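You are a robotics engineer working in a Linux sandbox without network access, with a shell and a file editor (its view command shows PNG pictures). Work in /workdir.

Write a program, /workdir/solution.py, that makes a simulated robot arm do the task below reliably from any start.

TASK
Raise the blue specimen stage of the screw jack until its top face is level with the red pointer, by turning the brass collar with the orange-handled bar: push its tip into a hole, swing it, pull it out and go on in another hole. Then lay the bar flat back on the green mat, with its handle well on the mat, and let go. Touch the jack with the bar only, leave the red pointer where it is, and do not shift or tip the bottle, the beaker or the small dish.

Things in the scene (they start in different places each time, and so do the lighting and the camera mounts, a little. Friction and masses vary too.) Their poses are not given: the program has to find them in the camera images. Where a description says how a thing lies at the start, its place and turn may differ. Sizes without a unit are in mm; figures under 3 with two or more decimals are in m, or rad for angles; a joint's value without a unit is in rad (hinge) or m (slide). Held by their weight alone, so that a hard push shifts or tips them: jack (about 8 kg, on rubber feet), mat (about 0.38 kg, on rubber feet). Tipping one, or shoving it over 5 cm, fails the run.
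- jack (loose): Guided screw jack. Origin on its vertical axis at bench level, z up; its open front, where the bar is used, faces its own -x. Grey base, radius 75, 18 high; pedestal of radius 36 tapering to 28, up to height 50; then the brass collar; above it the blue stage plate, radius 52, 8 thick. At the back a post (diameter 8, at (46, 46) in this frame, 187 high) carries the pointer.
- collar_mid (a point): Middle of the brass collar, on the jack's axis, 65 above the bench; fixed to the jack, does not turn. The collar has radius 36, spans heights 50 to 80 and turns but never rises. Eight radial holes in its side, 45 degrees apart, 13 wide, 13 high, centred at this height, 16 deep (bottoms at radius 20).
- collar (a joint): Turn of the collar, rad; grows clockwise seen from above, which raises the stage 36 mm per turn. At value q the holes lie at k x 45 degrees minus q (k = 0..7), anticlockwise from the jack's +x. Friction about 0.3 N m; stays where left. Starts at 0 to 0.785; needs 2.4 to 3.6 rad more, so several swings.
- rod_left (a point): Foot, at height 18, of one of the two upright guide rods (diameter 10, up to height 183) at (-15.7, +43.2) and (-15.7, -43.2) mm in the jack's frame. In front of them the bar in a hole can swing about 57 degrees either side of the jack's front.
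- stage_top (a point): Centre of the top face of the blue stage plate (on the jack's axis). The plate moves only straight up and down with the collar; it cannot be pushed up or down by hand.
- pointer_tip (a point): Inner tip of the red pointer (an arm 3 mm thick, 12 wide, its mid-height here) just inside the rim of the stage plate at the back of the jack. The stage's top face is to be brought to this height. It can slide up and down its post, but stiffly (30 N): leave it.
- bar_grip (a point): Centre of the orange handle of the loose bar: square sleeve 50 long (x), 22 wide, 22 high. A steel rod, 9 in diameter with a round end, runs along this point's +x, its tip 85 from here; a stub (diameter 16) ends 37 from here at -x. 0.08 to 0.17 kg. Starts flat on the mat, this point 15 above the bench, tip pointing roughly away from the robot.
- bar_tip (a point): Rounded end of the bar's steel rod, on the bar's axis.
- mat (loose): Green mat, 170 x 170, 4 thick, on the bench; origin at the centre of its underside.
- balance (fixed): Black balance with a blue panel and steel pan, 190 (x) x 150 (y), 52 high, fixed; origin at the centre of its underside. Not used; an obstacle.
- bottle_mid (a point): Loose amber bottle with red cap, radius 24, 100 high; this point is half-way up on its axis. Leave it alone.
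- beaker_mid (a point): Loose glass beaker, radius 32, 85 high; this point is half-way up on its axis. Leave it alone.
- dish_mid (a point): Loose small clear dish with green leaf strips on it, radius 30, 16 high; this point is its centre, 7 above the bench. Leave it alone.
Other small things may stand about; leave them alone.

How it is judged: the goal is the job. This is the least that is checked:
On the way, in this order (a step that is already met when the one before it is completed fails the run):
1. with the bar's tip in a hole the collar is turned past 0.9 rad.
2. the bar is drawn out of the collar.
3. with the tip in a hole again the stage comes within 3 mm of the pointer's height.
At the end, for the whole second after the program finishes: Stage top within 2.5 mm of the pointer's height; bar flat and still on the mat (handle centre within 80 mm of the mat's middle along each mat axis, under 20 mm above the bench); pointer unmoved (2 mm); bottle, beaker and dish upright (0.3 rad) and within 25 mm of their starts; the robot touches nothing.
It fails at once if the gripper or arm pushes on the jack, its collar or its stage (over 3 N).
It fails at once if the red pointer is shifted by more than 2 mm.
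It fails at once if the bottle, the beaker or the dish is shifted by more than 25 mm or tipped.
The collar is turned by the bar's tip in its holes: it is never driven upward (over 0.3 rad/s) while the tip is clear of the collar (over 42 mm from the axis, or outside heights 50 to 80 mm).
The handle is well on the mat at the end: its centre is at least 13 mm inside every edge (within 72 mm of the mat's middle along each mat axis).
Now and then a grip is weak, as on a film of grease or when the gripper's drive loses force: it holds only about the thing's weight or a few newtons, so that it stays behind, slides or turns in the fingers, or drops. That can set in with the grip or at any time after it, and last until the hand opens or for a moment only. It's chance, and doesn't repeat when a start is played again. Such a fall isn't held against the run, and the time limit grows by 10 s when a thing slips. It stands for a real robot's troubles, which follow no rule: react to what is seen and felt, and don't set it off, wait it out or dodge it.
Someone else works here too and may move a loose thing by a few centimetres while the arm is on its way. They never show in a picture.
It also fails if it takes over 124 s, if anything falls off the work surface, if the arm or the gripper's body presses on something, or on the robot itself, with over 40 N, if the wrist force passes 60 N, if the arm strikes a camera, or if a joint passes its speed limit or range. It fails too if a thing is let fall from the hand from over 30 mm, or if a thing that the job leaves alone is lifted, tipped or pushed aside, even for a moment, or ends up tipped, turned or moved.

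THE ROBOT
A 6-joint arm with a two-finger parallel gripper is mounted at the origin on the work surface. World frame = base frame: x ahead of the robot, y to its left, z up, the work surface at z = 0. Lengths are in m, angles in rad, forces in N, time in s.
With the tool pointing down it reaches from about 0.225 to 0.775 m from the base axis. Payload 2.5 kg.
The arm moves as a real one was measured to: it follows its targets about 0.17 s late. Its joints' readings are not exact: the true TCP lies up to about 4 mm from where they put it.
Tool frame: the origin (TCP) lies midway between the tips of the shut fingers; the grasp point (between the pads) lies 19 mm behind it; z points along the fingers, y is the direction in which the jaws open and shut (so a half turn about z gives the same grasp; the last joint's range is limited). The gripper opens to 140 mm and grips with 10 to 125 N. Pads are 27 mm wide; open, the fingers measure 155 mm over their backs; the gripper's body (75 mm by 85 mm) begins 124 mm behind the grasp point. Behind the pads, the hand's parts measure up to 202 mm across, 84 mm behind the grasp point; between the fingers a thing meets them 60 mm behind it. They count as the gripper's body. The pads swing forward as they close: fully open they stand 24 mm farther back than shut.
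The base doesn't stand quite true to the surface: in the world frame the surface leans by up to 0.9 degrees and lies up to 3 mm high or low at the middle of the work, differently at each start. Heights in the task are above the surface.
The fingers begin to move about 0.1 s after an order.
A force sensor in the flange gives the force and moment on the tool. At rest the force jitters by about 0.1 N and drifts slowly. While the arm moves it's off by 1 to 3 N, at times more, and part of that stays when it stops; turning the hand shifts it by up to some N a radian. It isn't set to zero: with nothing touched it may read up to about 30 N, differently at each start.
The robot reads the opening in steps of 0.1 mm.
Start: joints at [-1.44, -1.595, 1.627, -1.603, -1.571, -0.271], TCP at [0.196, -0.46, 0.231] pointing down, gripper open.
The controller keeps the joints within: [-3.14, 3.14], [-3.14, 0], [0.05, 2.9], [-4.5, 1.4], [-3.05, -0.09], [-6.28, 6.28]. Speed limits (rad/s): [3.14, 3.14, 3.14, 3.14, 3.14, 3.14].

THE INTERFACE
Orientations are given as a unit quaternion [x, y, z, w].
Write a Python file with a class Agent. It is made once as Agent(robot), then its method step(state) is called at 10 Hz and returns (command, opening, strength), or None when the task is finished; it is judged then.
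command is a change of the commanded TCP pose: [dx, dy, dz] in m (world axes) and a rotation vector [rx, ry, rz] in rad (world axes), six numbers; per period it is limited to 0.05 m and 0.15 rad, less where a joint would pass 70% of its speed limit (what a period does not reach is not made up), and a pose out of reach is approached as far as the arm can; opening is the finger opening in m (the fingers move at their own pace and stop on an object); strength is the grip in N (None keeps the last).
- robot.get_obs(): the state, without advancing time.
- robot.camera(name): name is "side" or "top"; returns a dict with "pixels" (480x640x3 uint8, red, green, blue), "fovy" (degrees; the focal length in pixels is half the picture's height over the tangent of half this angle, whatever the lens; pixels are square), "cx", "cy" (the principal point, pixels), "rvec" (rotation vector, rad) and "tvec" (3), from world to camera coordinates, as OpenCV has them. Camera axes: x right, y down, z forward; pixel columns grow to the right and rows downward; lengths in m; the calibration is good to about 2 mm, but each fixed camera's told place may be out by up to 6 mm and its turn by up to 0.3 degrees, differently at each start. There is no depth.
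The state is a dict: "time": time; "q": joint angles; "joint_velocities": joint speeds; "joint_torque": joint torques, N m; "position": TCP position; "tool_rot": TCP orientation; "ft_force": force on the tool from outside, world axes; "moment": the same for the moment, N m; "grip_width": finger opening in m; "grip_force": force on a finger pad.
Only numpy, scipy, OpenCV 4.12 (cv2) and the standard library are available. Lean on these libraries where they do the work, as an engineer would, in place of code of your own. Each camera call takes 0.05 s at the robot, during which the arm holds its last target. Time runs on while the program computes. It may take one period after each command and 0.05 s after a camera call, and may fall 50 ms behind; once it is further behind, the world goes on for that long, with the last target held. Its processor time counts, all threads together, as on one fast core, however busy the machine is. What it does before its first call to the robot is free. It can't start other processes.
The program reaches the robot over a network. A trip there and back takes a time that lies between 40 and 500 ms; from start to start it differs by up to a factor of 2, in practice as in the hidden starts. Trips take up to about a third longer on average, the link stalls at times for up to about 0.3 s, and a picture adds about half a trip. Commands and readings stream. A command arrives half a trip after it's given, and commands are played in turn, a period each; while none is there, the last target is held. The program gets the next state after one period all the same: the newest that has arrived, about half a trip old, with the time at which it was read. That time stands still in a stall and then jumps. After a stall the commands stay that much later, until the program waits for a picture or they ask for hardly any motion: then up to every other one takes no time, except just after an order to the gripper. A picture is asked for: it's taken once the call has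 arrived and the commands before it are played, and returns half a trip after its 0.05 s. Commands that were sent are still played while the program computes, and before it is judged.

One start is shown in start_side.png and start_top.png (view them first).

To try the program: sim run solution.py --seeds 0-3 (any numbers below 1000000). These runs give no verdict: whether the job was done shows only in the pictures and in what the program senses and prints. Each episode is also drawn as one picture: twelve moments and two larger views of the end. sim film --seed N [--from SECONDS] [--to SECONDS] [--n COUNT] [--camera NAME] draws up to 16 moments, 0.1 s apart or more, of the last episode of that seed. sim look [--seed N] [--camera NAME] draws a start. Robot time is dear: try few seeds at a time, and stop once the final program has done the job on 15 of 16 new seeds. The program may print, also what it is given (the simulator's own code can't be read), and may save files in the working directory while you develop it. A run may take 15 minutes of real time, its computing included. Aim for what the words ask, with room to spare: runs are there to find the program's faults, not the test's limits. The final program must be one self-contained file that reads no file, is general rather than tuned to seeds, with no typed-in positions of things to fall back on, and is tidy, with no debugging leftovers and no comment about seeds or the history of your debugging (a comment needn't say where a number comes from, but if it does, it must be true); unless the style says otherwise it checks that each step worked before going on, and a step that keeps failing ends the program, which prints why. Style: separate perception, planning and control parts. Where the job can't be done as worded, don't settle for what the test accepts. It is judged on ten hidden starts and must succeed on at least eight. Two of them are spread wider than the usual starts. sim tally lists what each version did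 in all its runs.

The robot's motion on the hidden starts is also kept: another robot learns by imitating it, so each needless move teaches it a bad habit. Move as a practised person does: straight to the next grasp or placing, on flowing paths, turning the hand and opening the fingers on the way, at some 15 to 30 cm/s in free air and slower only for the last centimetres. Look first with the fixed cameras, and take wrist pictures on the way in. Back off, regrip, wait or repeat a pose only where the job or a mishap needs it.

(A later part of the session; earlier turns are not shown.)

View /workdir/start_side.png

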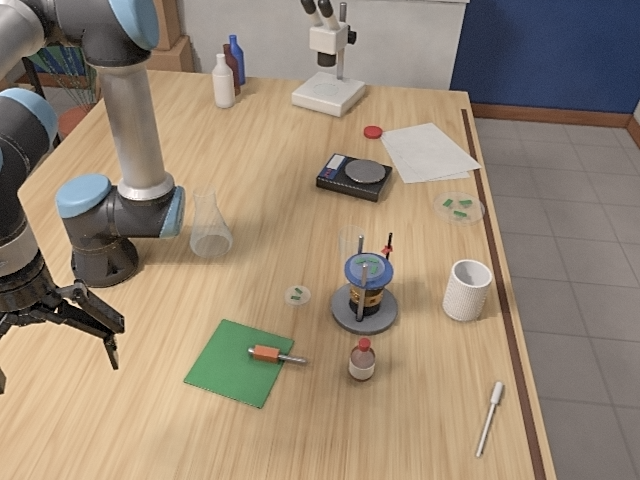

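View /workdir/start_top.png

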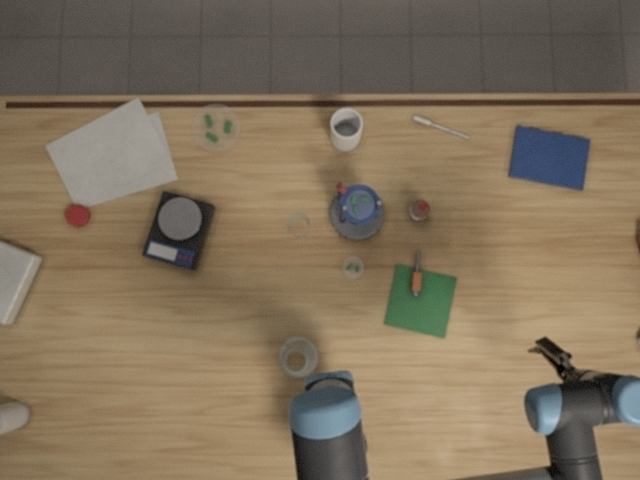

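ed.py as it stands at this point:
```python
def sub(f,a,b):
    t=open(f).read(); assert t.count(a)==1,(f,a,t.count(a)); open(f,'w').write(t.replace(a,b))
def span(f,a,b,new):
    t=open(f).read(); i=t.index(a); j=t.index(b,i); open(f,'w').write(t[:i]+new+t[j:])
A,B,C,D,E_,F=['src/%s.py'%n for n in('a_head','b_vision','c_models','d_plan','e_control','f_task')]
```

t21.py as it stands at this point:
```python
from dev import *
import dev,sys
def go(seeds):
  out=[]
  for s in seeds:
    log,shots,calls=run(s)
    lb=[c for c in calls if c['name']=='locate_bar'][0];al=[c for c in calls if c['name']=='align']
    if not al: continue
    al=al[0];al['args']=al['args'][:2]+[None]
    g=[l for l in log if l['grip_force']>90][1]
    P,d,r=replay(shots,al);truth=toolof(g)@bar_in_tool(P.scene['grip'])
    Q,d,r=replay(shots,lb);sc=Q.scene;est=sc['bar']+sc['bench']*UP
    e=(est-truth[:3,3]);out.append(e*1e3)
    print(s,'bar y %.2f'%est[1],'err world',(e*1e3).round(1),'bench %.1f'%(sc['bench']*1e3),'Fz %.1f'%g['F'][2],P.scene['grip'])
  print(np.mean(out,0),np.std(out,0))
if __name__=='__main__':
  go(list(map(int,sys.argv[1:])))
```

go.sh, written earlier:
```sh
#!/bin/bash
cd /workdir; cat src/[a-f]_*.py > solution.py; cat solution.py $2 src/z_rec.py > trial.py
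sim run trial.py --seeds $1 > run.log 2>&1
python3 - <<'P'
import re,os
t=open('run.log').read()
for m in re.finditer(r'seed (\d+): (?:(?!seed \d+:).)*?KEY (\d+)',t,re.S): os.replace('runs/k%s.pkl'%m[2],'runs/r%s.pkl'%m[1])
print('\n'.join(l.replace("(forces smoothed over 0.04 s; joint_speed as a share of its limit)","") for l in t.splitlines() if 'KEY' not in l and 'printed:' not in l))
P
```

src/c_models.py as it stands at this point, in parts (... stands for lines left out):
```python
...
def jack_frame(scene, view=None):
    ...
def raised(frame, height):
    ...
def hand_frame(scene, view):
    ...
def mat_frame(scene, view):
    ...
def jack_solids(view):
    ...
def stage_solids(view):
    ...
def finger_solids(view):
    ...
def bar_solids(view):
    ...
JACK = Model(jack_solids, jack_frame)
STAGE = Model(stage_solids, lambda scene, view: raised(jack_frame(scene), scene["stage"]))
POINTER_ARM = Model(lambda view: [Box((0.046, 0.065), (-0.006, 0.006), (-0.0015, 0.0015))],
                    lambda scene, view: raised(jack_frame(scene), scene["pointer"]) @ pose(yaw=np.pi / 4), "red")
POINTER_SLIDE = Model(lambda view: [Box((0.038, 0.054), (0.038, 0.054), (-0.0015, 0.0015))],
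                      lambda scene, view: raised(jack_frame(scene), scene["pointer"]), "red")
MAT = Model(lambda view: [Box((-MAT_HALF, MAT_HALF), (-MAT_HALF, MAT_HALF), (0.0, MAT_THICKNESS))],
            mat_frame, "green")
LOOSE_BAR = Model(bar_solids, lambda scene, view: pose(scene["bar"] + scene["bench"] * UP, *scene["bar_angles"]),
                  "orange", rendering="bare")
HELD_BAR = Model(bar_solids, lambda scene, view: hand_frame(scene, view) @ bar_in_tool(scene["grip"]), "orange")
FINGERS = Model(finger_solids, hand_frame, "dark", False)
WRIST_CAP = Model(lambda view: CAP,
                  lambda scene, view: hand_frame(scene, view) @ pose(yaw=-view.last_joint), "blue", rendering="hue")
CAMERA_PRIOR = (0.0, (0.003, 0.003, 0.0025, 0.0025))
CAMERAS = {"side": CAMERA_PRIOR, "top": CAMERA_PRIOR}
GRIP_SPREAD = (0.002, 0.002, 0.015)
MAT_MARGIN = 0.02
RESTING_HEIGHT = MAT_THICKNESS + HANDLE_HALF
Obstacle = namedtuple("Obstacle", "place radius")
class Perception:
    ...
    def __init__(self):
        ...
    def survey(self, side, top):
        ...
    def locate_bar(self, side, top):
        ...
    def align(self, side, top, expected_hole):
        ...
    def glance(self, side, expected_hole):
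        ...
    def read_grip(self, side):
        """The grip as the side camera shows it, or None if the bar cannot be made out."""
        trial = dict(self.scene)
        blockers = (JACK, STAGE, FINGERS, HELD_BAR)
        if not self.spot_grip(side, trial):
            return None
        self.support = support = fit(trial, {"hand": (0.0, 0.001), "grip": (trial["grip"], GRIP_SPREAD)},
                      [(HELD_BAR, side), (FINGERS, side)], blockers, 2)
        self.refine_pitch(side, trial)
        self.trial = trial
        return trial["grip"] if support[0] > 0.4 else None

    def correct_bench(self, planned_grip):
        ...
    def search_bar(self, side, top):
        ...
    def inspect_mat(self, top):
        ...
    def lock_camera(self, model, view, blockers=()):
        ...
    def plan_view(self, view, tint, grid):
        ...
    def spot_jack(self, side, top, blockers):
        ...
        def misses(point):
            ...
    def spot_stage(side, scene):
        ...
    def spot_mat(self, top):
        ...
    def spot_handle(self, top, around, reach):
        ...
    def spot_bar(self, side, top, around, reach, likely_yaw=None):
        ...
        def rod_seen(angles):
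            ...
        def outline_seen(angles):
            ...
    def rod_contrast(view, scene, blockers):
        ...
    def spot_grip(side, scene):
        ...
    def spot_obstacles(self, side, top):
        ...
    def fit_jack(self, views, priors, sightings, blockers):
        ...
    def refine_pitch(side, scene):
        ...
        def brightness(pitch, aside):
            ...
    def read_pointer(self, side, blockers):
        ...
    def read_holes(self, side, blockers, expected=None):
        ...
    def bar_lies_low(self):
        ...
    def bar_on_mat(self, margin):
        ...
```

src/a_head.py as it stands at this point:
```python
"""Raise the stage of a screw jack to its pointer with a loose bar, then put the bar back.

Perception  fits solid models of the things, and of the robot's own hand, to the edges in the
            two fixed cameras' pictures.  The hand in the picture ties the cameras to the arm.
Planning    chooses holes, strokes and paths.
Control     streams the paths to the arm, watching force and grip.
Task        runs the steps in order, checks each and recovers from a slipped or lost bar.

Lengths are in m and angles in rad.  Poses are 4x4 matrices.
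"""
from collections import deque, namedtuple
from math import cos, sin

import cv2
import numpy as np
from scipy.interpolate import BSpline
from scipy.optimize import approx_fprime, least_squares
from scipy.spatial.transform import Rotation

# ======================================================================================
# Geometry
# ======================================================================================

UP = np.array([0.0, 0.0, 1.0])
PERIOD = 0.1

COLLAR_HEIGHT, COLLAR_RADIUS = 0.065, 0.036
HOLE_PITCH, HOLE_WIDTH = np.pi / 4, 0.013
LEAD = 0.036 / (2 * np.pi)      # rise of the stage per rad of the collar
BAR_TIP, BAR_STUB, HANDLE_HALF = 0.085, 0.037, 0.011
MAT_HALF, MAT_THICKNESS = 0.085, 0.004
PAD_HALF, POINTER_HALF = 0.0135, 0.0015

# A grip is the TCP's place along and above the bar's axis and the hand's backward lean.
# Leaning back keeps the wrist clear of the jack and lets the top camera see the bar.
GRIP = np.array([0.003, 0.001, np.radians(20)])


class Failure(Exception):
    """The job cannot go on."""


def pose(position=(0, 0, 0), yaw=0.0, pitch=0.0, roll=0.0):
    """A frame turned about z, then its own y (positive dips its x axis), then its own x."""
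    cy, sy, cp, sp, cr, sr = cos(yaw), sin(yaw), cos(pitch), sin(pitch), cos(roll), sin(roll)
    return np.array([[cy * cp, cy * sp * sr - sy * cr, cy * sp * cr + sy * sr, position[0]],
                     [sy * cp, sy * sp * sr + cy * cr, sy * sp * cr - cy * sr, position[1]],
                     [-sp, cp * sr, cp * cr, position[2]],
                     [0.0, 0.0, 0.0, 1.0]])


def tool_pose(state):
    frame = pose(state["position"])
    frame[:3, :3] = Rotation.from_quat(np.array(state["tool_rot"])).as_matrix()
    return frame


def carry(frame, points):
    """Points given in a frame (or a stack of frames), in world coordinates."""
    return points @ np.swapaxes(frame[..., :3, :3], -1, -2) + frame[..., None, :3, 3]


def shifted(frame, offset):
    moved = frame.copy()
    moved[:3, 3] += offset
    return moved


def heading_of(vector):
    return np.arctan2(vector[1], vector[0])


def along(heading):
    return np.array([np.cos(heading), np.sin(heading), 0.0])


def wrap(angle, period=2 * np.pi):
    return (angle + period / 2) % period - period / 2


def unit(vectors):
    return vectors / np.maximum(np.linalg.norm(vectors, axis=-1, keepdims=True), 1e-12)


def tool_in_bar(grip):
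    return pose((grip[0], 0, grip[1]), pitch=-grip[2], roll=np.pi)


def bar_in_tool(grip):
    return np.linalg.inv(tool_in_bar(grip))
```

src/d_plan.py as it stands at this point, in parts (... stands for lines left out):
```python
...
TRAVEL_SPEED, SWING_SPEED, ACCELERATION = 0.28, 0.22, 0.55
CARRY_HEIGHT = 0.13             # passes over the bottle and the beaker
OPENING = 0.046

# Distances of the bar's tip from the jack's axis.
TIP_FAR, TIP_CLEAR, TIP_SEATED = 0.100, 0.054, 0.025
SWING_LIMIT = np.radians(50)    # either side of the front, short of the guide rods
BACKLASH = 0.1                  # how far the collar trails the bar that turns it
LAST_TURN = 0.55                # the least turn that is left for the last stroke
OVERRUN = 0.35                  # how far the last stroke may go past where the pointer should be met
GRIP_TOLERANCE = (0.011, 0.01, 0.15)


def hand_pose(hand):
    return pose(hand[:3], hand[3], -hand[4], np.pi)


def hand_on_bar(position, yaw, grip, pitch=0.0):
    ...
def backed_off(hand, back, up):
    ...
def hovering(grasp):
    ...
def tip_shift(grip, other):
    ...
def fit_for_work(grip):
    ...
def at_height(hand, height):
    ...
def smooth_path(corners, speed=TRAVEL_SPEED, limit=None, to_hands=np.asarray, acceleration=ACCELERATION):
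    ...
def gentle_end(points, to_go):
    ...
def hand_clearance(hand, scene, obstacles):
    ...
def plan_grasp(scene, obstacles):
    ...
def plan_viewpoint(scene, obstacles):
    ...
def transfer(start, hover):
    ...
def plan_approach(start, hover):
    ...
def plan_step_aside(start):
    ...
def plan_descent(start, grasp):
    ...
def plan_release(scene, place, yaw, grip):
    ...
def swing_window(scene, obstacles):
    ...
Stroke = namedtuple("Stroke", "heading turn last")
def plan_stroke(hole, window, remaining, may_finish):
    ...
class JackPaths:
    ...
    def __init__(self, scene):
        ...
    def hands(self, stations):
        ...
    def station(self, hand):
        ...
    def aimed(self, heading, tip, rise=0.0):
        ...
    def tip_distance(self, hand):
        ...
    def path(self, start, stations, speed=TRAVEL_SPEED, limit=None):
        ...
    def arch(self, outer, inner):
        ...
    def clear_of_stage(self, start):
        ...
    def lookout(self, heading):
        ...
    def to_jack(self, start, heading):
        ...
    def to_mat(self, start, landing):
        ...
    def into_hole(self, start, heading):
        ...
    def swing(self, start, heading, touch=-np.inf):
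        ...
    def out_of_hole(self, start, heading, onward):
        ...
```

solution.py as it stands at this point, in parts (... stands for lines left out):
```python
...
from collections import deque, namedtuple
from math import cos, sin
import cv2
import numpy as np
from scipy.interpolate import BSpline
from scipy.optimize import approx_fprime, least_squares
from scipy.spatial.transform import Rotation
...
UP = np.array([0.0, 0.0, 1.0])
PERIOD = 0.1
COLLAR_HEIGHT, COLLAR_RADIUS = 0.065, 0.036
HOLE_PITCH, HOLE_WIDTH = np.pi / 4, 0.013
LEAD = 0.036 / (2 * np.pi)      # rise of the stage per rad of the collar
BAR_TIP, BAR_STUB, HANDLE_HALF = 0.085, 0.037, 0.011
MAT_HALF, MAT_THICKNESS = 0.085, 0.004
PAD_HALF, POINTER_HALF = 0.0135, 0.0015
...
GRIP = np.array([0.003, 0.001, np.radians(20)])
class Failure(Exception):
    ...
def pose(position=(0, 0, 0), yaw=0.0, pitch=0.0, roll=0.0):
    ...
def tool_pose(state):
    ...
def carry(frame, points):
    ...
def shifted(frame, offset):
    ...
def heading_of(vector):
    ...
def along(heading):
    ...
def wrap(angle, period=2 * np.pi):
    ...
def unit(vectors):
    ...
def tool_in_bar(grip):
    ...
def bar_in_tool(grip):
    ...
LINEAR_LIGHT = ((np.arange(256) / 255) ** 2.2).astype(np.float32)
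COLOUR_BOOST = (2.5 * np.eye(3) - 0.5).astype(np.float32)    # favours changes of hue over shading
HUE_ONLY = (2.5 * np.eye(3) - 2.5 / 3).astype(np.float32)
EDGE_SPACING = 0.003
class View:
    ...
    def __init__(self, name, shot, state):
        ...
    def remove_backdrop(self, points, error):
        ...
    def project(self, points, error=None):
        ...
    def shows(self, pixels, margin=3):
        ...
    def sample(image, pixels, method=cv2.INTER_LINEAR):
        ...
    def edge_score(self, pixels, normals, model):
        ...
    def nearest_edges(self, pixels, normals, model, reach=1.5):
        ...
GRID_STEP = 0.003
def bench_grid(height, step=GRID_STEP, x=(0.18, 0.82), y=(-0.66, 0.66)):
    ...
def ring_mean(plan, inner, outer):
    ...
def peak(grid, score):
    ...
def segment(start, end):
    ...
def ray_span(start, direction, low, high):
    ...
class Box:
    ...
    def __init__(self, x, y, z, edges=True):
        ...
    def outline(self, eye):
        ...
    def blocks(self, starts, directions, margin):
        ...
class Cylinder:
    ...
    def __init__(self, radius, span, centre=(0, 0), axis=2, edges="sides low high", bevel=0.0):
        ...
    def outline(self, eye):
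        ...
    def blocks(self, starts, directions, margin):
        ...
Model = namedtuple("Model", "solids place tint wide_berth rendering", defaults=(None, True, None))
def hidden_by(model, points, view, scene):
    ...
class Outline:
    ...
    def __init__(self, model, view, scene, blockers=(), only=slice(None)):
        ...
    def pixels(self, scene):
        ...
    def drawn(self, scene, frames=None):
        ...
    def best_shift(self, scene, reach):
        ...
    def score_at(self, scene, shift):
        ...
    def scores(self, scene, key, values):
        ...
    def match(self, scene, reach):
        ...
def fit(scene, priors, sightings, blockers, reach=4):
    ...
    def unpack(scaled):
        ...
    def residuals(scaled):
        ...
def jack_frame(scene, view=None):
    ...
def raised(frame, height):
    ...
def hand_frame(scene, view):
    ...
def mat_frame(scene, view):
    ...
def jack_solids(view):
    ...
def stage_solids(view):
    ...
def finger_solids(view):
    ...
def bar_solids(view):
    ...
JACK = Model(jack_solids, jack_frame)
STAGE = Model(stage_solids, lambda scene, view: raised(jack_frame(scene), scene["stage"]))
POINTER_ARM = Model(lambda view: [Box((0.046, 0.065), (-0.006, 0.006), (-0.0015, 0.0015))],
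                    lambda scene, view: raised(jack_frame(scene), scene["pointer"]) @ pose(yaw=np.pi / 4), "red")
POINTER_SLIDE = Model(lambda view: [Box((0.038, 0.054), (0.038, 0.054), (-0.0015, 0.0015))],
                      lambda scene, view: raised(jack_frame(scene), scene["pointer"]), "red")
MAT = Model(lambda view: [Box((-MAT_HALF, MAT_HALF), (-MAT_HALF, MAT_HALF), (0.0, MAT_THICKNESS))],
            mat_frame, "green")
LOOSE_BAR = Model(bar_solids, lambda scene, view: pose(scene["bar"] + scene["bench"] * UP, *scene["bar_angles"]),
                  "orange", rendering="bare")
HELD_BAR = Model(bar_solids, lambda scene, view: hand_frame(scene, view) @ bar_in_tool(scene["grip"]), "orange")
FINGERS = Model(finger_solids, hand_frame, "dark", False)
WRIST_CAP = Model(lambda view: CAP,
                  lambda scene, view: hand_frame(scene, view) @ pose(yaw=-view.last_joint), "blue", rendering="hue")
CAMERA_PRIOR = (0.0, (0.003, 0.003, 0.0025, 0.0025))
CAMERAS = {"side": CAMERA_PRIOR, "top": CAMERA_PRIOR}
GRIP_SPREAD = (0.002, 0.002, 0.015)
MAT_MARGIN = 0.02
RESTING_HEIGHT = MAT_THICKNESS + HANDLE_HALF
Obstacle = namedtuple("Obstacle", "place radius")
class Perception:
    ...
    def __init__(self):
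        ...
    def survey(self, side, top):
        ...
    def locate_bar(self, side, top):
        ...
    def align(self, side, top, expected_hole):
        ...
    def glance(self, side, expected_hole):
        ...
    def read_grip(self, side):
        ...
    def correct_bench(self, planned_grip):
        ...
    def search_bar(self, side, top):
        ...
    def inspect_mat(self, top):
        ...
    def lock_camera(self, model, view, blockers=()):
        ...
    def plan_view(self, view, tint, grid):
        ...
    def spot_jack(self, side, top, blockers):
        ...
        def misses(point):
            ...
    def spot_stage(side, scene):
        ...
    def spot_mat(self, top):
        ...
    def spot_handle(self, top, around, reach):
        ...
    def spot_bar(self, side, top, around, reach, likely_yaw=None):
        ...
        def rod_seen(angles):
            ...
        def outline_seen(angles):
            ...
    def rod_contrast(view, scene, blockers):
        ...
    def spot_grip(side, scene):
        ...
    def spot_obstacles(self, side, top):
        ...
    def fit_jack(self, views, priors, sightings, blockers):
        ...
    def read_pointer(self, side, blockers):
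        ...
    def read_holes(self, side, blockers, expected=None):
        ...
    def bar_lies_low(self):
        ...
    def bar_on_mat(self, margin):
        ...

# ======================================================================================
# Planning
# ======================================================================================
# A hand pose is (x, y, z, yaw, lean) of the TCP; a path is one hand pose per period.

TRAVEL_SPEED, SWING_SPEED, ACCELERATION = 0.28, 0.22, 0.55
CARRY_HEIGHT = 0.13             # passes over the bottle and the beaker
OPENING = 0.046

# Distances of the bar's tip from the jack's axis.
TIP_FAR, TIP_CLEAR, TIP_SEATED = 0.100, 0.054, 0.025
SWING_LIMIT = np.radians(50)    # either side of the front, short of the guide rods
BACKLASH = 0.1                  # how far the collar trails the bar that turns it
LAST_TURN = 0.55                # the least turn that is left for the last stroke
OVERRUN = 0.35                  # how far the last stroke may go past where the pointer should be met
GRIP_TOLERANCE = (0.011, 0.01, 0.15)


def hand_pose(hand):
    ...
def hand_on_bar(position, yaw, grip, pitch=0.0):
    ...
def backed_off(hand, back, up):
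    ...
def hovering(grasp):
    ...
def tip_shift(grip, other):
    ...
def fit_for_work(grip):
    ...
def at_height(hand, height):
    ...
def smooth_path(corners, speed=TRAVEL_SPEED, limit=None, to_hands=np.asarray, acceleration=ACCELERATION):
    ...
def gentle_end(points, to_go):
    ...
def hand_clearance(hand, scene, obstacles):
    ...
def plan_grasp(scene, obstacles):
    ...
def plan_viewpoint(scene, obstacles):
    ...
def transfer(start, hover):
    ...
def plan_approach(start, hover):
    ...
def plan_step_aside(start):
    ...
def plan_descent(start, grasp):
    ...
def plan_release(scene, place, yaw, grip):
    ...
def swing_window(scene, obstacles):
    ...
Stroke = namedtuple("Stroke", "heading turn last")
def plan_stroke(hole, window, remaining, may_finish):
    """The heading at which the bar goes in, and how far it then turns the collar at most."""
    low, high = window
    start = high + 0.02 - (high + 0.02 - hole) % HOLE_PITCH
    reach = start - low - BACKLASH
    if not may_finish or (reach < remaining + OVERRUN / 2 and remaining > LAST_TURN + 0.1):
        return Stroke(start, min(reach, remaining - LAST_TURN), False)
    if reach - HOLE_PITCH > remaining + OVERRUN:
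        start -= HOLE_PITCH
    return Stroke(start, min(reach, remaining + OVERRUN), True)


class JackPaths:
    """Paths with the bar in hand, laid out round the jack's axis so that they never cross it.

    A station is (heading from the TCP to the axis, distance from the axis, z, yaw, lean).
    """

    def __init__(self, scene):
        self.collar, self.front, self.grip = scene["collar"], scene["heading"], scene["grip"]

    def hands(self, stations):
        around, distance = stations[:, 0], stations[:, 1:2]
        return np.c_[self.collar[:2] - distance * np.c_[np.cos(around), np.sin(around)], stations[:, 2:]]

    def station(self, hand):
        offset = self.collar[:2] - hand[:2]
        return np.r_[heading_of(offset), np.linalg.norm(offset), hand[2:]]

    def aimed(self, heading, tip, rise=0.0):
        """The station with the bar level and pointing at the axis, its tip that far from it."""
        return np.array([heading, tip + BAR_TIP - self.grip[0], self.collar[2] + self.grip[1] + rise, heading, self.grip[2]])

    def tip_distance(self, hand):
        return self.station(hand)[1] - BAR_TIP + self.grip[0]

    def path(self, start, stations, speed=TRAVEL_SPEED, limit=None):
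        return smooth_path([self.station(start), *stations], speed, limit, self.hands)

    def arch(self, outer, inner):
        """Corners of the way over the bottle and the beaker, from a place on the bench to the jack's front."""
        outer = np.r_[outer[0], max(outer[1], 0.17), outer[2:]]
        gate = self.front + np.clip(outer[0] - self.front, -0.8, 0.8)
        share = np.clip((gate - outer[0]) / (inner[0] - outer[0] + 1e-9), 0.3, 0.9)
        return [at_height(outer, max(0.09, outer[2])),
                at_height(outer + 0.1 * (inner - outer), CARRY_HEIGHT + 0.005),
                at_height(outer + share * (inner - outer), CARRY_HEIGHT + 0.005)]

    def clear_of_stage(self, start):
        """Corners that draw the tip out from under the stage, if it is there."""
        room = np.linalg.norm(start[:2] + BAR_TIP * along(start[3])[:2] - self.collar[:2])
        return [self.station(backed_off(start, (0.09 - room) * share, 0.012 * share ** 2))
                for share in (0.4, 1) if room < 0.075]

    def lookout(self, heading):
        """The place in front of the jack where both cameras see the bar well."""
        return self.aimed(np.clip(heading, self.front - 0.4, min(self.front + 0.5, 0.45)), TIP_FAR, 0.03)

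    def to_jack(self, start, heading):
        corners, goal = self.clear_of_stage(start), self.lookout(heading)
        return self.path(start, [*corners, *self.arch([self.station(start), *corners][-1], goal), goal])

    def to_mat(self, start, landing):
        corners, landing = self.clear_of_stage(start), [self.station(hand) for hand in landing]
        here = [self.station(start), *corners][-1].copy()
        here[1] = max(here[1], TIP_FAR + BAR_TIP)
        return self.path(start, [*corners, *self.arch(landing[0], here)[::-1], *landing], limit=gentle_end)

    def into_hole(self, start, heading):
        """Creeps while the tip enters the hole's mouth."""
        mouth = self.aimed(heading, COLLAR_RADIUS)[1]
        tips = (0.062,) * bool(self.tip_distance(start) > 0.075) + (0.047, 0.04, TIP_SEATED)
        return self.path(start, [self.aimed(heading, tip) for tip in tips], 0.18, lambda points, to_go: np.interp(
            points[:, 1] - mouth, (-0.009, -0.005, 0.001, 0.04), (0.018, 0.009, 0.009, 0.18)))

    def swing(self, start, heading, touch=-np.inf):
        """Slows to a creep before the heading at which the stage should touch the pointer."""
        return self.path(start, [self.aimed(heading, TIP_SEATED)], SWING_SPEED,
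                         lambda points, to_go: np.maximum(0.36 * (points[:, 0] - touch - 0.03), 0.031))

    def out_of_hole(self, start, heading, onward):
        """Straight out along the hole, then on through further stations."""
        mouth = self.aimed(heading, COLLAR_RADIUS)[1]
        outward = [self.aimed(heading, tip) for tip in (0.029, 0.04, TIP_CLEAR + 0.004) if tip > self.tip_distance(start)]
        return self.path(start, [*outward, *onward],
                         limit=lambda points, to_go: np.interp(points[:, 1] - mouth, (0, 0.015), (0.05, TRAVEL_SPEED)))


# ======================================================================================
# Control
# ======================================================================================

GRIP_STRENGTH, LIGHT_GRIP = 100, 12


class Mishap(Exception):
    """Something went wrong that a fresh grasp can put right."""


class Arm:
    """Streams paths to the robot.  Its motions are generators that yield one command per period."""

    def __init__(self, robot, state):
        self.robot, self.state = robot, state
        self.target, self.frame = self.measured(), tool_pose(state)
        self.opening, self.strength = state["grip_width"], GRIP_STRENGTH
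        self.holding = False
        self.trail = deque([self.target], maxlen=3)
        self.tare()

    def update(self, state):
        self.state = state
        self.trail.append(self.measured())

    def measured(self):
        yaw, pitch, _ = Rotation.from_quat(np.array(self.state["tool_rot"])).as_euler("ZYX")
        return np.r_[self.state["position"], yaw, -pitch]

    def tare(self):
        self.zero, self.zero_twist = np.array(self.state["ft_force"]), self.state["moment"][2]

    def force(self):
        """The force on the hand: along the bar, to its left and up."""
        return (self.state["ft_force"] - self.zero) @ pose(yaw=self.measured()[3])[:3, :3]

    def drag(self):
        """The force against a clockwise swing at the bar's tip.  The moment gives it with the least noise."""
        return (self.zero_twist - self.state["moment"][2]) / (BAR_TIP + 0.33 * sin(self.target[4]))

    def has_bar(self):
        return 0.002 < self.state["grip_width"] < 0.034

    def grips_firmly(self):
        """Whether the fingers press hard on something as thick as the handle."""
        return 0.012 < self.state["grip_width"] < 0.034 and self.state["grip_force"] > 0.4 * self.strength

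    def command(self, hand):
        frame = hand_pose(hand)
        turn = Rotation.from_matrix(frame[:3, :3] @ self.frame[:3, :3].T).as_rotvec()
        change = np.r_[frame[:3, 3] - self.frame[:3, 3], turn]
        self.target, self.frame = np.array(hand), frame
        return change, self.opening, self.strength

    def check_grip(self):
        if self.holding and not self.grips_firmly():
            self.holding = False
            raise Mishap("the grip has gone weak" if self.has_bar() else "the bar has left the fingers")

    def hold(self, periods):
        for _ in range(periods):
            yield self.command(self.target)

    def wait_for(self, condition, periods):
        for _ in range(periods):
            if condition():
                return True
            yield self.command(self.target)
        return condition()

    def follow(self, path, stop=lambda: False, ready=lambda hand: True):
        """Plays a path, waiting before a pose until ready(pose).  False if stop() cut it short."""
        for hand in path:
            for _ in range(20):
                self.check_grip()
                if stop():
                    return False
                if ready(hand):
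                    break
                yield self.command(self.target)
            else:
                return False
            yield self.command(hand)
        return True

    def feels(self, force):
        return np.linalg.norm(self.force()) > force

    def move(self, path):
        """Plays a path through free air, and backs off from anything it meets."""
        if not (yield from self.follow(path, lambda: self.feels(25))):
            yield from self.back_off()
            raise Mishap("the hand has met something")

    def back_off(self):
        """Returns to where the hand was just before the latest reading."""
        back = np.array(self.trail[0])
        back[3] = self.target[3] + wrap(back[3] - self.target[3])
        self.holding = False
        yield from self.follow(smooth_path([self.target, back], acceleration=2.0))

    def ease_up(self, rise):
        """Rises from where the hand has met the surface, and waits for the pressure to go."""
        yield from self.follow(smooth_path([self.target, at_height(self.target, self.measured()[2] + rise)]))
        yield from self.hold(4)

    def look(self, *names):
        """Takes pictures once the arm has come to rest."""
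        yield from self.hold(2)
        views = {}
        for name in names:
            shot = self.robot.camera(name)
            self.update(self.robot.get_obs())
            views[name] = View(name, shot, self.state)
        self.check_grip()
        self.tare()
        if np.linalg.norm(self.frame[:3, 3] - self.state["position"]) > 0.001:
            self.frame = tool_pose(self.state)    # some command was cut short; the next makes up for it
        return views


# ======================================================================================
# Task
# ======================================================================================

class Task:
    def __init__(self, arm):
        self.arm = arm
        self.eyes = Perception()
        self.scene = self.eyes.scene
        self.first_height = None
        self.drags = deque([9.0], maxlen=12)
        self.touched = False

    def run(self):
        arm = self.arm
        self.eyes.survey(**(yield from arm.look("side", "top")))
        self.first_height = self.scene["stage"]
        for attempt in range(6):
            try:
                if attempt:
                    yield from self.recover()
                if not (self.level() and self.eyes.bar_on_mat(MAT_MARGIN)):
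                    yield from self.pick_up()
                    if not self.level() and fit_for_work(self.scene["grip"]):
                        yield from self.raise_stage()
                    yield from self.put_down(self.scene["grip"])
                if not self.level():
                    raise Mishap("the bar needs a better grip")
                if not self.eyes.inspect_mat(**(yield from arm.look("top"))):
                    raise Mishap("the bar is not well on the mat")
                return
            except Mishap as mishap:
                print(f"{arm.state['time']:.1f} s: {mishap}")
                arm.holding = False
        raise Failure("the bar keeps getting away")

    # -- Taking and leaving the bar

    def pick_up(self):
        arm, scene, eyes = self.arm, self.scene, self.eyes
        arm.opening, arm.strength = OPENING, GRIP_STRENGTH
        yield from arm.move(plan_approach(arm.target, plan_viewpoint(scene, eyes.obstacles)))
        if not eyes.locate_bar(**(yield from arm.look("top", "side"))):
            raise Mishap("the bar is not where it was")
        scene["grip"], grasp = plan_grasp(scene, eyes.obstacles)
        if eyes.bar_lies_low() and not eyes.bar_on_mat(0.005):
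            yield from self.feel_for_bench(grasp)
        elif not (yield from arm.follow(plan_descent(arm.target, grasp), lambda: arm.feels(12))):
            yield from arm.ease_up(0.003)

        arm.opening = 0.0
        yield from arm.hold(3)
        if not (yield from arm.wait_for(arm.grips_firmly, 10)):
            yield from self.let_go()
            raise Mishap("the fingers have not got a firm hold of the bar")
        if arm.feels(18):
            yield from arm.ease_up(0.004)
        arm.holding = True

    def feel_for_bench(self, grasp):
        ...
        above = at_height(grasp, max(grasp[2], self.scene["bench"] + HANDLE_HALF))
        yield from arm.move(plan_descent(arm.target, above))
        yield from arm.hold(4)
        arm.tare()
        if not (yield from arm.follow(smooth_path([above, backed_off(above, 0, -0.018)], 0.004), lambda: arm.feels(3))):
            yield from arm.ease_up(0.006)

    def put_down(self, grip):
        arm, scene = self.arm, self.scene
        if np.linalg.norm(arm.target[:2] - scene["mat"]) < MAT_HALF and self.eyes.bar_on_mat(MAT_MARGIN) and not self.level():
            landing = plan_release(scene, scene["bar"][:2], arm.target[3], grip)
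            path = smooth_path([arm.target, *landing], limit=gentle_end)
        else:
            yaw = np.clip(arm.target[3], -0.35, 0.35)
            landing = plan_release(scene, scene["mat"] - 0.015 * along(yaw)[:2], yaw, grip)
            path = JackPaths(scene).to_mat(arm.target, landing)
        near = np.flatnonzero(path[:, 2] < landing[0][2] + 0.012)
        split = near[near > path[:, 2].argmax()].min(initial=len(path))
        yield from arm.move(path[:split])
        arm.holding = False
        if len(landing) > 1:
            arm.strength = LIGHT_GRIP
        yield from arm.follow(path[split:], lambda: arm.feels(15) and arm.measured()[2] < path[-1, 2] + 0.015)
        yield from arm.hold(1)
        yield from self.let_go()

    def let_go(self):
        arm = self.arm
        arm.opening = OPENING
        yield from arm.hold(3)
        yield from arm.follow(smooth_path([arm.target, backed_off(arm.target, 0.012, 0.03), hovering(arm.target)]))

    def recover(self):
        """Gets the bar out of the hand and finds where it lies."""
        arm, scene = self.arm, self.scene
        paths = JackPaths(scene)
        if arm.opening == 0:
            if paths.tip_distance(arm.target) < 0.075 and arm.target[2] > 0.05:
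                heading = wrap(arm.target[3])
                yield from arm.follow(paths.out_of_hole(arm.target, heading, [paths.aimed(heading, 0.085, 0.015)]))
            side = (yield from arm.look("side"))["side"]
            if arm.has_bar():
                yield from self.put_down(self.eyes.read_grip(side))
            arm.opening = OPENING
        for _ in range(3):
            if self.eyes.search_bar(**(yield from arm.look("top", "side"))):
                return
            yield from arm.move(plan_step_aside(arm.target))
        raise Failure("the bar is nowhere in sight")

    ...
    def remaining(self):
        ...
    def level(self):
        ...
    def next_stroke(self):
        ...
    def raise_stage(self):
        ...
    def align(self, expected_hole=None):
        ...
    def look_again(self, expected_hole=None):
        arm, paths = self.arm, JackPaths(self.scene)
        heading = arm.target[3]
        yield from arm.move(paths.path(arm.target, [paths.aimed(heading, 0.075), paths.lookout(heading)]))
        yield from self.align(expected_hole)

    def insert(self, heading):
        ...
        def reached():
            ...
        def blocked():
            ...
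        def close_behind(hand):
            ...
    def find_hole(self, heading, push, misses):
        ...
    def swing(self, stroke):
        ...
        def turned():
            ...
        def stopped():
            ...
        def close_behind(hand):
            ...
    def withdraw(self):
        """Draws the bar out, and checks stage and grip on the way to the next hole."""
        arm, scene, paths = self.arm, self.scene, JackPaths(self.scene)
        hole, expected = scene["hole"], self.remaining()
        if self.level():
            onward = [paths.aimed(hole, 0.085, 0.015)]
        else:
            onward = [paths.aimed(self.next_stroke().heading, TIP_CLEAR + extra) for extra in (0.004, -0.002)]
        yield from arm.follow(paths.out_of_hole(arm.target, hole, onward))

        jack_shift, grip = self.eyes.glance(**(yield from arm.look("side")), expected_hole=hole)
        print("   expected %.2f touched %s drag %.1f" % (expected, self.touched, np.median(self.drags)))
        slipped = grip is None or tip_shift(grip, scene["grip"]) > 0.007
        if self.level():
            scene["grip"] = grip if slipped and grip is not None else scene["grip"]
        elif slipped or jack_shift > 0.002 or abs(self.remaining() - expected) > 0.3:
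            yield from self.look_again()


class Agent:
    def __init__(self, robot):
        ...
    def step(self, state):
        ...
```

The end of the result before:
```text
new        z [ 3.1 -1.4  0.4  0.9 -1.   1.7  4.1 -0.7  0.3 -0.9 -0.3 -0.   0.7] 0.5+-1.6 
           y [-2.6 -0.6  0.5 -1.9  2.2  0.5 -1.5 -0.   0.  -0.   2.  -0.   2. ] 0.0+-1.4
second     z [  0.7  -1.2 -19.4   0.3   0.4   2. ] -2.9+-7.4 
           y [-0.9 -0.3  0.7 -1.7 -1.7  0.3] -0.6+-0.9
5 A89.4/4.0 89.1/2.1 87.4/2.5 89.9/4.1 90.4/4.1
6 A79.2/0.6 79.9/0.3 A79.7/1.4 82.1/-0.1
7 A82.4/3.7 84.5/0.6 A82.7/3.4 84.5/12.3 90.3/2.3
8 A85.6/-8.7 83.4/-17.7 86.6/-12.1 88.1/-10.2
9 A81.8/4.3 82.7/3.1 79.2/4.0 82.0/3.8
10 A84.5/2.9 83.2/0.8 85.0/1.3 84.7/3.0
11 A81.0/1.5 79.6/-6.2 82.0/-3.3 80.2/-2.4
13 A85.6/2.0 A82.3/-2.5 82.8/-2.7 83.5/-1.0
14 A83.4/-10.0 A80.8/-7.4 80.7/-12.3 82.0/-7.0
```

```bash
cd /workdir && python3 - <<'E'
from ed import *
sub(C,'''        self.refine_pitch(side, trial)
''','')
sub(D,"0.100, 0.054, 0.025","0.088, 0.054, 0.025")
sub(D,"CARRY_HEIGHT = 0.13  ","CARRY_HEIGHT = 0.135 ")
span(D,'    def arch(self','    def into_hole','''    def arch(self, outer, inner):
        """Corners of the way from a place on the bench to the jack's front.

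        It passes over the bottle and the beaker, and is straight except where it skirts the jack.
        """
        length = np.linalg.norm(inner[:2] - outer[:2])
        shares = np.linspace(0.08, max(1 - 0.05 / length, 0.5), 4)
        corners = [self.station(at_height(outer + share * (inner - outer), CARRY_HEIGHT)) for share in shares]
        for corner in corners:
            corner[1] = max(corner[1], TIP_FAR + BAR_TIP + 0.005)
        return [self.station(at_height(outer, max(0.09, outer[2]))), *corners]

    def clear_of_stage(self, start):
        """Hand poses that draw the tip out from under the stage, if it is there."""
        room = np.linalg.norm(start[:2] + BAR_TIP * along(start[3])[:2] - self.collar[:2])
        return [backed_off(start, (0.085 - room) * share, 0.012 * share ** 2) for share in (0.4, 1) if room < 0.07]

    def lookout(self, heading):
        """The place in front of the jack where both cameras see the bar well."""
        return self.aimed(np.clip(heading, self.front - 0.4, min(self.front + 0.5, 0.45)), TIP_FAR, 0.03)

    def to_jack(self, start, heading):
        clear, goal = self.clear_of_stage(start), self.lookout(heading)
        corners = [self.station(hand) for hand in clear]
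        if start[2] < 0.055 or abs(self.station(start)[0] - self.front) > SWING_LIMIT or self.tip_distance(start) > 0.11:
            corners += self.arch([start, *clear][-1], self.hands(goal[None])[0])
        return self.path(start, [*corners, goal])

    def to_mat(self, start, landing):
        clear = self.clear_of_stage(start)
        corners = [*map(self.station, clear), *self.arch(landing[0], [start, *clear][-1])[::-1], *map(self.station, landing)]
        return self.path(start, corners, limit=gentle_end)

    def parked(self, heading):
        """Where the bar ends up when it is drawn out for good."""
        return self.aimed(heading, 0.08, 0.015)

''')
sub(D,"self.collar[2] + self.grip[1] + rise,","self.collar[2] + self.grip[1] + AIM_HIGH + rise,")
sub(D,"SWING_LIMIT = np","AIM_HIGH = 0.0007               # the pictures put the tip about this much too high\nSWING_LIMIT = np")
sub(E_,'''class Arm:''','''class Slip(Mishap):
    """The grip has given way, perhaps only for a moment."""


class Astray(Mishap):
    """The bar has to be searched for."""


class Arm:''')
sub(E_,'raise Mishap("the grip has gone weak"','raise Slip("the grip has gone weak"')
span(F,'    def run(self)','    # -- Taking','''    def run(self):
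        arm, eyes = self.arm, self.eyes
        eyes.survey(**(yield from arm.look("side", "top")))
        self.first_height = self.scene["stage"]
        trouble = None
        for _ in range(8):
            try:
                if trouble:
                    yield from self.recover(trouble)
                if not (arm.holding or self.level() and eyes.bar_on_mat(MAT_MARGIN)):
                    yield from self.pick_up()
                if arm.holding:
                    if not self.level() and fit_for_work(self.scene["grip"]):
                        yield from self.raise_stage()
                    yield from self.put_down(self.scene["grip"])
                if not self.level():
                    raise Mishap("the bar needs a better grip")
                if not eyes.inspect_mat(**(yield from arm.look("top"))):
                    raise Astray("the bar is not well on the mat")
                return
            except Mishap as mishap:
                print(f"{arm.state['time']:.1f} s: {mishap}")
                trouble, arm.holding = mishap, False
        raise Failure(f"after many tries, {trouble}")

''')
sub(F,'raise Mishap("the bar is not where it was")','raise Astray("the bar is not where it was")')
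span(F,'    def put_down','        near = np','''    def put_down(self, grip):
        """Lays the bar in the middle of the mat, or straight back if it has only just been lifted."""
        arm, scene = self.arm, self.scene
        if self.over_bar() and self.eyes.bar_on_mat(MAT_MARGIN) and not self.level():
            place, yaw = scene["bar"][:2], arm.target[3]
            landing = plan_release(scene, place, yaw, grip)
            path = smooth_path([arm.target, *landing], limit=gentle_end)
        else:
            yaw = np.clip(arm.target[3], -0.35, 0.35)
            place = scene["mat"] - 0.015 * along(yaw)[:2]
            landing = plan_release(scene, place, yaw, grip)
            path = JackPaths(scene).to_mat(arm.target, landing)
''')
sub(F,'''        yield from arm.hold(1)
        yield from self.let_go()
''','''        yield from arm.hold(1)
        yield from self.let_go()
        scene.update(bar=np.r_[place, RESTING_HEIGHT], bar_angles=np.array([yaw, 0, 0]))

    def over_bar(self):
        """Whether the hand is above the place where the bar last lay."""
        return np.linalg.norm(self.arm.target[:2] - self.scene["bar"][:2]) < 0.06
''')
span(F,'    def recover','        for _ in range(3):','''    def recover(self, trouble):
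        """Keeps a bar that is held well again; otherwise gets it out of the hand and finds where it lies."""
        arm, scene, paths = self.arm, self.scene, JackPaths(self.scene)
        if arm.opening == 0:
            if paths.tip_distance(arm.target) < 0.07 and arm.target[2] > 0.05:
                heading = wrap(arm.target[3])
                yield from arm.follow(paths.out_of_hole(arm.target, heading, [paths.parked(heading)]))
            side = (yield from arm.look("side"))["side"]
            if arm.has_bar():
                grip = self.eyes.read_grip(side)
                if isinstance(trouble, Slip) and arm.grips_firmly() and grip is not None and fit_for_work(grip):
                    scene["grip"], arm.holding = grip, True
                    return
                yield from self.put_down(grip)
            arm.opening = OPENING
        if isinstance(trouble, Astray) or not self.over_bar():
            yield from self.search()

    def search(self):
        arm = self.arm
''')
sub(F,"onward = [paths.aimed(hole, 0.085, 0.015)]","onward = [paths.parked(hole)]")
sub(F,"> 0.007\n","> 0.009\n")
sub(F,"[paths.aimed(heading, 0.075), paths.lookout","[paths.aimed(heading, 0.07), paths.lookout")
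sub(F,"< 0.06\n","< 0.07\n")
E
python3 t21.py 1 2 3 4 5 6 7 9 10 11 13 14 15 16 19 21
```

```text
1 bar y -0.26 err world [-5.5  2.9  3.7] bench 7.0 Fz 26.6 [ 0.0087 -0.0083  0.404 ]
2 bar y 0.21 err world [-1.5  4.9 -1.3] bench 2.8 Fz 10.3 [ 0.0029 -0.0014  0.3665]
3 bar y -0.31 err world [-0.2  5.2  3.4] bench -2.5 Fz 8.9 [0.0052 0.0057 0.3524]
4 bar y 0.27 err world [ 0.1  1.1 -0.2] bench 4.2 Fz 7.5 [ 0.0007 -0.0029  0.3696]
5 bar y 0.28 err world [-4.4 -1.7 -1.5] bench 4.0 Fz 9.7 [-0.0043 -0.0054  0.3656]
6 bar y -0.23 err world [0.2 1.2 1.3] bench 6.0 Fz 6.8 [ 0.0059 -0.0035  0.3861]
7 bar y -0.33 err world [ 2.5 -2.3  0.2] bench -0.1 Fz 9.6 [ 0.0027 -0.0053  0.3695]
9 bar y -0.44 err world [-0.8  0.9 -2. ] bench 4.8 Fz 7.1 [ 0.0033 -0.0061  0.3726]
10 bar y -0.41 err world [-2.5 -2.3 -5. ] bench 1.0 Fz 8.3 [ 0.0006 -0.0054  0.38  ]
11 bar y 0.18 err world [-1.2 -0.9 -0.8] bench -1.2 Fz 6.7 [ 0.0041 -0.0029  0.3679]
13 bar y 0.38 err world [-3.5 -2.3 -5.3] bench 0.7 Fz 6.5 [-0.0004 -0.0056  0.392 ]
14 bar y -0.27 err world [-0.7 -0.9  7.7] bench 8.4 Fz 8.9 [0.0016 0.0093 0.3586]
15 bar y -0.45 err world [-2.  -0.8  3.7] bench -1.6 Fz 6.9 [0.0009 0.0053 0.3655]
16 bar y -0.18 err world [0.2 0.2 1.2] bench 7.9 Fz 9.4 [0.0035 0.003  0.4013]
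19 bar y -0.24 err world [-3.1 -1.5  5. ] bench 3.8 Fz 7.8 [-0.0003  0.0066  0.3503]
21 bar y -0.35 err world [-0.1  0.4  0.4] bench 8.3 Fz 7.1 [0.0031 0.0023 0.4155]
[-1.4021  0.2577  0.6518] [1.9626 2.3078 3.3703]
```

```bash
cd /workdir && sed -i 's/\[0.003, 0.001,/[0.003, -0.001,/' src/a_head.py && sed -i 's/(0.011, 0.01, 0.15)/(0.011, 0.011, 0.15)/' src/d_plan.py && ./go.sh 18,22-26
```

```text
seed 18: ran (40.01 s, 2.58 s of it while the program computed)
  peaks : {'wrist_N': 13.69, 'joint_speed': 0.63}
    locate True bench 0.0053 [-0.0052  0.003  -0.    ] [-0.0496  0.      0.    ]
    align True [ 0.0004 -0.0011  0.3687] [ 0.5171 -0.0795  0.0684] [0.87 0.39 0.8 ] rem 2.41 [0.1472 0.1472] hole -0.01 1.94 ['bottle', 'beaker']
    glance 0.3 [ 0.0015 -0.0005  0.3912] rem 0.81 hole -0.002 1.62
       expected 0.83 touched False drag 10.6
    glance 0.1 [-0.0001 -0.0007  0.3864] rem -0.08 hole 0.046 1.89
       expected -0.11 touched True drag 10.1
    inspect_mat True [0.4562 0.3746 0.015 ] [-0.3258  0.      0.    ] [-0.0082  0.0047]
seed 22: ran (62.53 s, 2.67 s of it while the program computed)
  peaks : {'wrist_N': 14.43, 'joint_speed': 0.51}
    locate True bench 0.0001 [-0.0007  0.0093 -0.    ] [-0.0116 -0.      0.    ]
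    9.4 s: the grip has gone weak
    locate True bench -0.0006 [-0.004   0.0015  0.    ] [ 0.012 -0.     0.   ]
    align True [ 0.0028 -0.0011  0.3796] [0.6553 0.0056 0.0656] [0.97 0.86 0.81] rem 3.02 [0.1486 0.1488] hole 0.00 1.84 ['bottle']
    glance 0.1 [ 0.0007 -0.0043  0.3453] rem 1.93 hole 0.080 1.58
       expected 1.86 touched False drag 10.9
    glance 0.1 [ 0.0007 -0.0047  0.3593] rem 1.16 hole 0.080 1.53
       expected 1.09 touched False drag 11.3
    glance 0.1 [ 0.0024 -0.0025  0.3946] rem 0.61 hole 0.116 1.77
       expected 0.55 touched False drag 11.5
    glance 0.1 [-0.0006 -0.0025  0.3918] rem -0.07 hole 0.115 2.10
       expected -0.14 touched True drag 11.4
    inspect_mat True [0.4077 0.281  0.015 ] [-0.2548  0.      0.    ] [-0.011   0.0035]
seed 23: ran (42.32 s, 1.93 s of it while the program computed)
  peaks : {'wrist_N': 14.4, 'joint_speed': 0.49}
    locate True bench 0.0071 [0.0084 0.0135 0.    ] [ 0.0078 -0.     -0.    ]
    align True [ 0.0022 -0.0042  0.368 ] [ 0.6771 -0.061   0.0672] [0.88 1.   0.8 ] rem 2.74 [0.148  0.1492] hole 0.00 2.06 ['bottle', 'beaker']
    glance 0.1 [ 0.0015 -0.001   0.3399] rem 1.61 hole -0.032 1.70
       expected 1.69 touched False drag 10.7
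    glance 0.0 [ 0.0022 -0.0026  0.3884] rem 0.49 hole -0.039 1.58
       expected 0.55 touched False drag 10.0
    glance 0.0 [ 0.0012 -0.0039  0.3676] rem -0.16 hole -0.055 1.64
       expected -0.11 touched True drag 9.8
    inspect_mat True [ 0.4676 -0.3908  0.015 ] [-0.3129  0.      0.    ] [-0.0184  0.0082]
seed 24: ran (39.75 s, 1.72 s of it while the program computed)
  peaks : {'wrist_N': 13.16, 'joint_speed': 0.53}
    locate True bench -0.0002 [0.0056 0.0072 0.    ] [ 0.0149 -0.     -0.    ]
    align True [ 0.0028 -0.0017  0.3513] [ 0.6012 -0.0836  0.0684] [0.88 0.83 0.76] rem 2.68 [0.1446 0.1448] hole 0.01 1.63 ['bottle', 'beaker']
    glance 0.1 [ 0.0042 -0.0023  0.3932] rem 1.62 hole 0.045 1.67
       expected 1.57 touched False drag 10.0
    glance 0.1 [ 0.004  -0.0029  0.3768] rem 0.61 hole 0.087 1.82
       expected 0.55 touched False drag 9.7
    glance 0.1 [ 0.002  -0.0034  0.376 ] rem -0.10 hole 0.072 1.69
       expected -0.17 touched True drag 9.5
    inspect_mat True [ 0.4083 -0.2587  0.015 ] [-0.1742  0.      0.    ] [-0.0153  0.0004]
seed 25: ran (43.64 s, 1.38 s of it while the program computed)
  peaks : {'wrist_N': 37.19, 'joint_speed': 0.54}
    locate True bench -0.0012 [-0.0007  0.0093 -0.    ] [-0.0626  0.      0.    ]
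    9.4 s: the grip has gone weak
    align True [ 0.001  -0.0014  0.4496] [0.6354 0.0411 0.0619] [0.86 0.8  0.95] rem 2.66 [0.147  0.1476] hole 0.01 1.58 ['bottle', 'beaker']
    glance 0.3 [-0.0026 -0.0041  0.4517] rem 1.47 hole 0.016 1.66
       expected 1.43 touched False drag 10.0
    glance 0.2 [-0.0002  0.0013  0.4366] rem 0.58 hole 0.069 1.51
       expected 0.55 touched False drag 9.9
    glance 0.1 [-0.0003 -0.001   0.4464] rem -0.16 hole 0.077 1.86
       expected -0.16 touched True drag 9.9
    inspect_mat True [0.4255 0.2734 0.015 ] [0.2249 0.     0.    ] [-0.0095 -0.0011]
seed 26: ran (50.9 s, 1.65 s of it while the program computed)
  peaks : {'wrist_N': 14.55, 'joint_speed': 0.55}
    locate True bench -0.0014 [-0.0023  0.0062  0.    ] [-0.0047 -0.      0.    ]
    align True [ 0.0026 -0.0018  0.3868] [ 0.5646 -0.134   0.0657] [0.89 0.21 0.71] rem 2.48 [0.1462 0.1468] hole -0.02 1.78 ['bottle', 'beaker']
    glance 0.4 [ 0.0091 -0.0021  1.0522] rem 1.54 hole 0.042 2.01
       expected 1.57 touched False drag 10.1
    align True [ 0.0029 -0.0027  0.3913] [ 0.5643 -0.1348  0.0678] [0.89 0.69 0.82] rem 1.64 [0.1462 0.1468 0.1459] hole 0.00 1.97 ['bottle', 'beaker']
    glance 0.6 [ 0.0044 -0.0014  0.4092] rem 0.55 hole 0.094 1.55
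       expected 0.55 touched False drag 10.1
    glance 0.5 [ 0.0021 -0.0009  0.3728] rem -0.17 hole 0.089 1.77
       expected -0.24 touched True drag 10.0
    inspect_mat True [0.5424 0.4111 0.015 ] [-0.0282  0.      0.    ] [-0.0076  0.0009]
seed 18 drawn, picture: /workdir/pics/film_47_18.png
seed 22 drawn, picture: /workdir/pics/film_47_22.png
seed 23 drawn, picture: /workdir/pics/film_47_23.png
seed 24 drawn, picture: /workdir/pics/film_47_24.png
seed 25 drawn, picture: /workdir/pics/film_47_25.png
seed 26 drawn, picture: /workdir/pics/film_47_26.png
6 run
```

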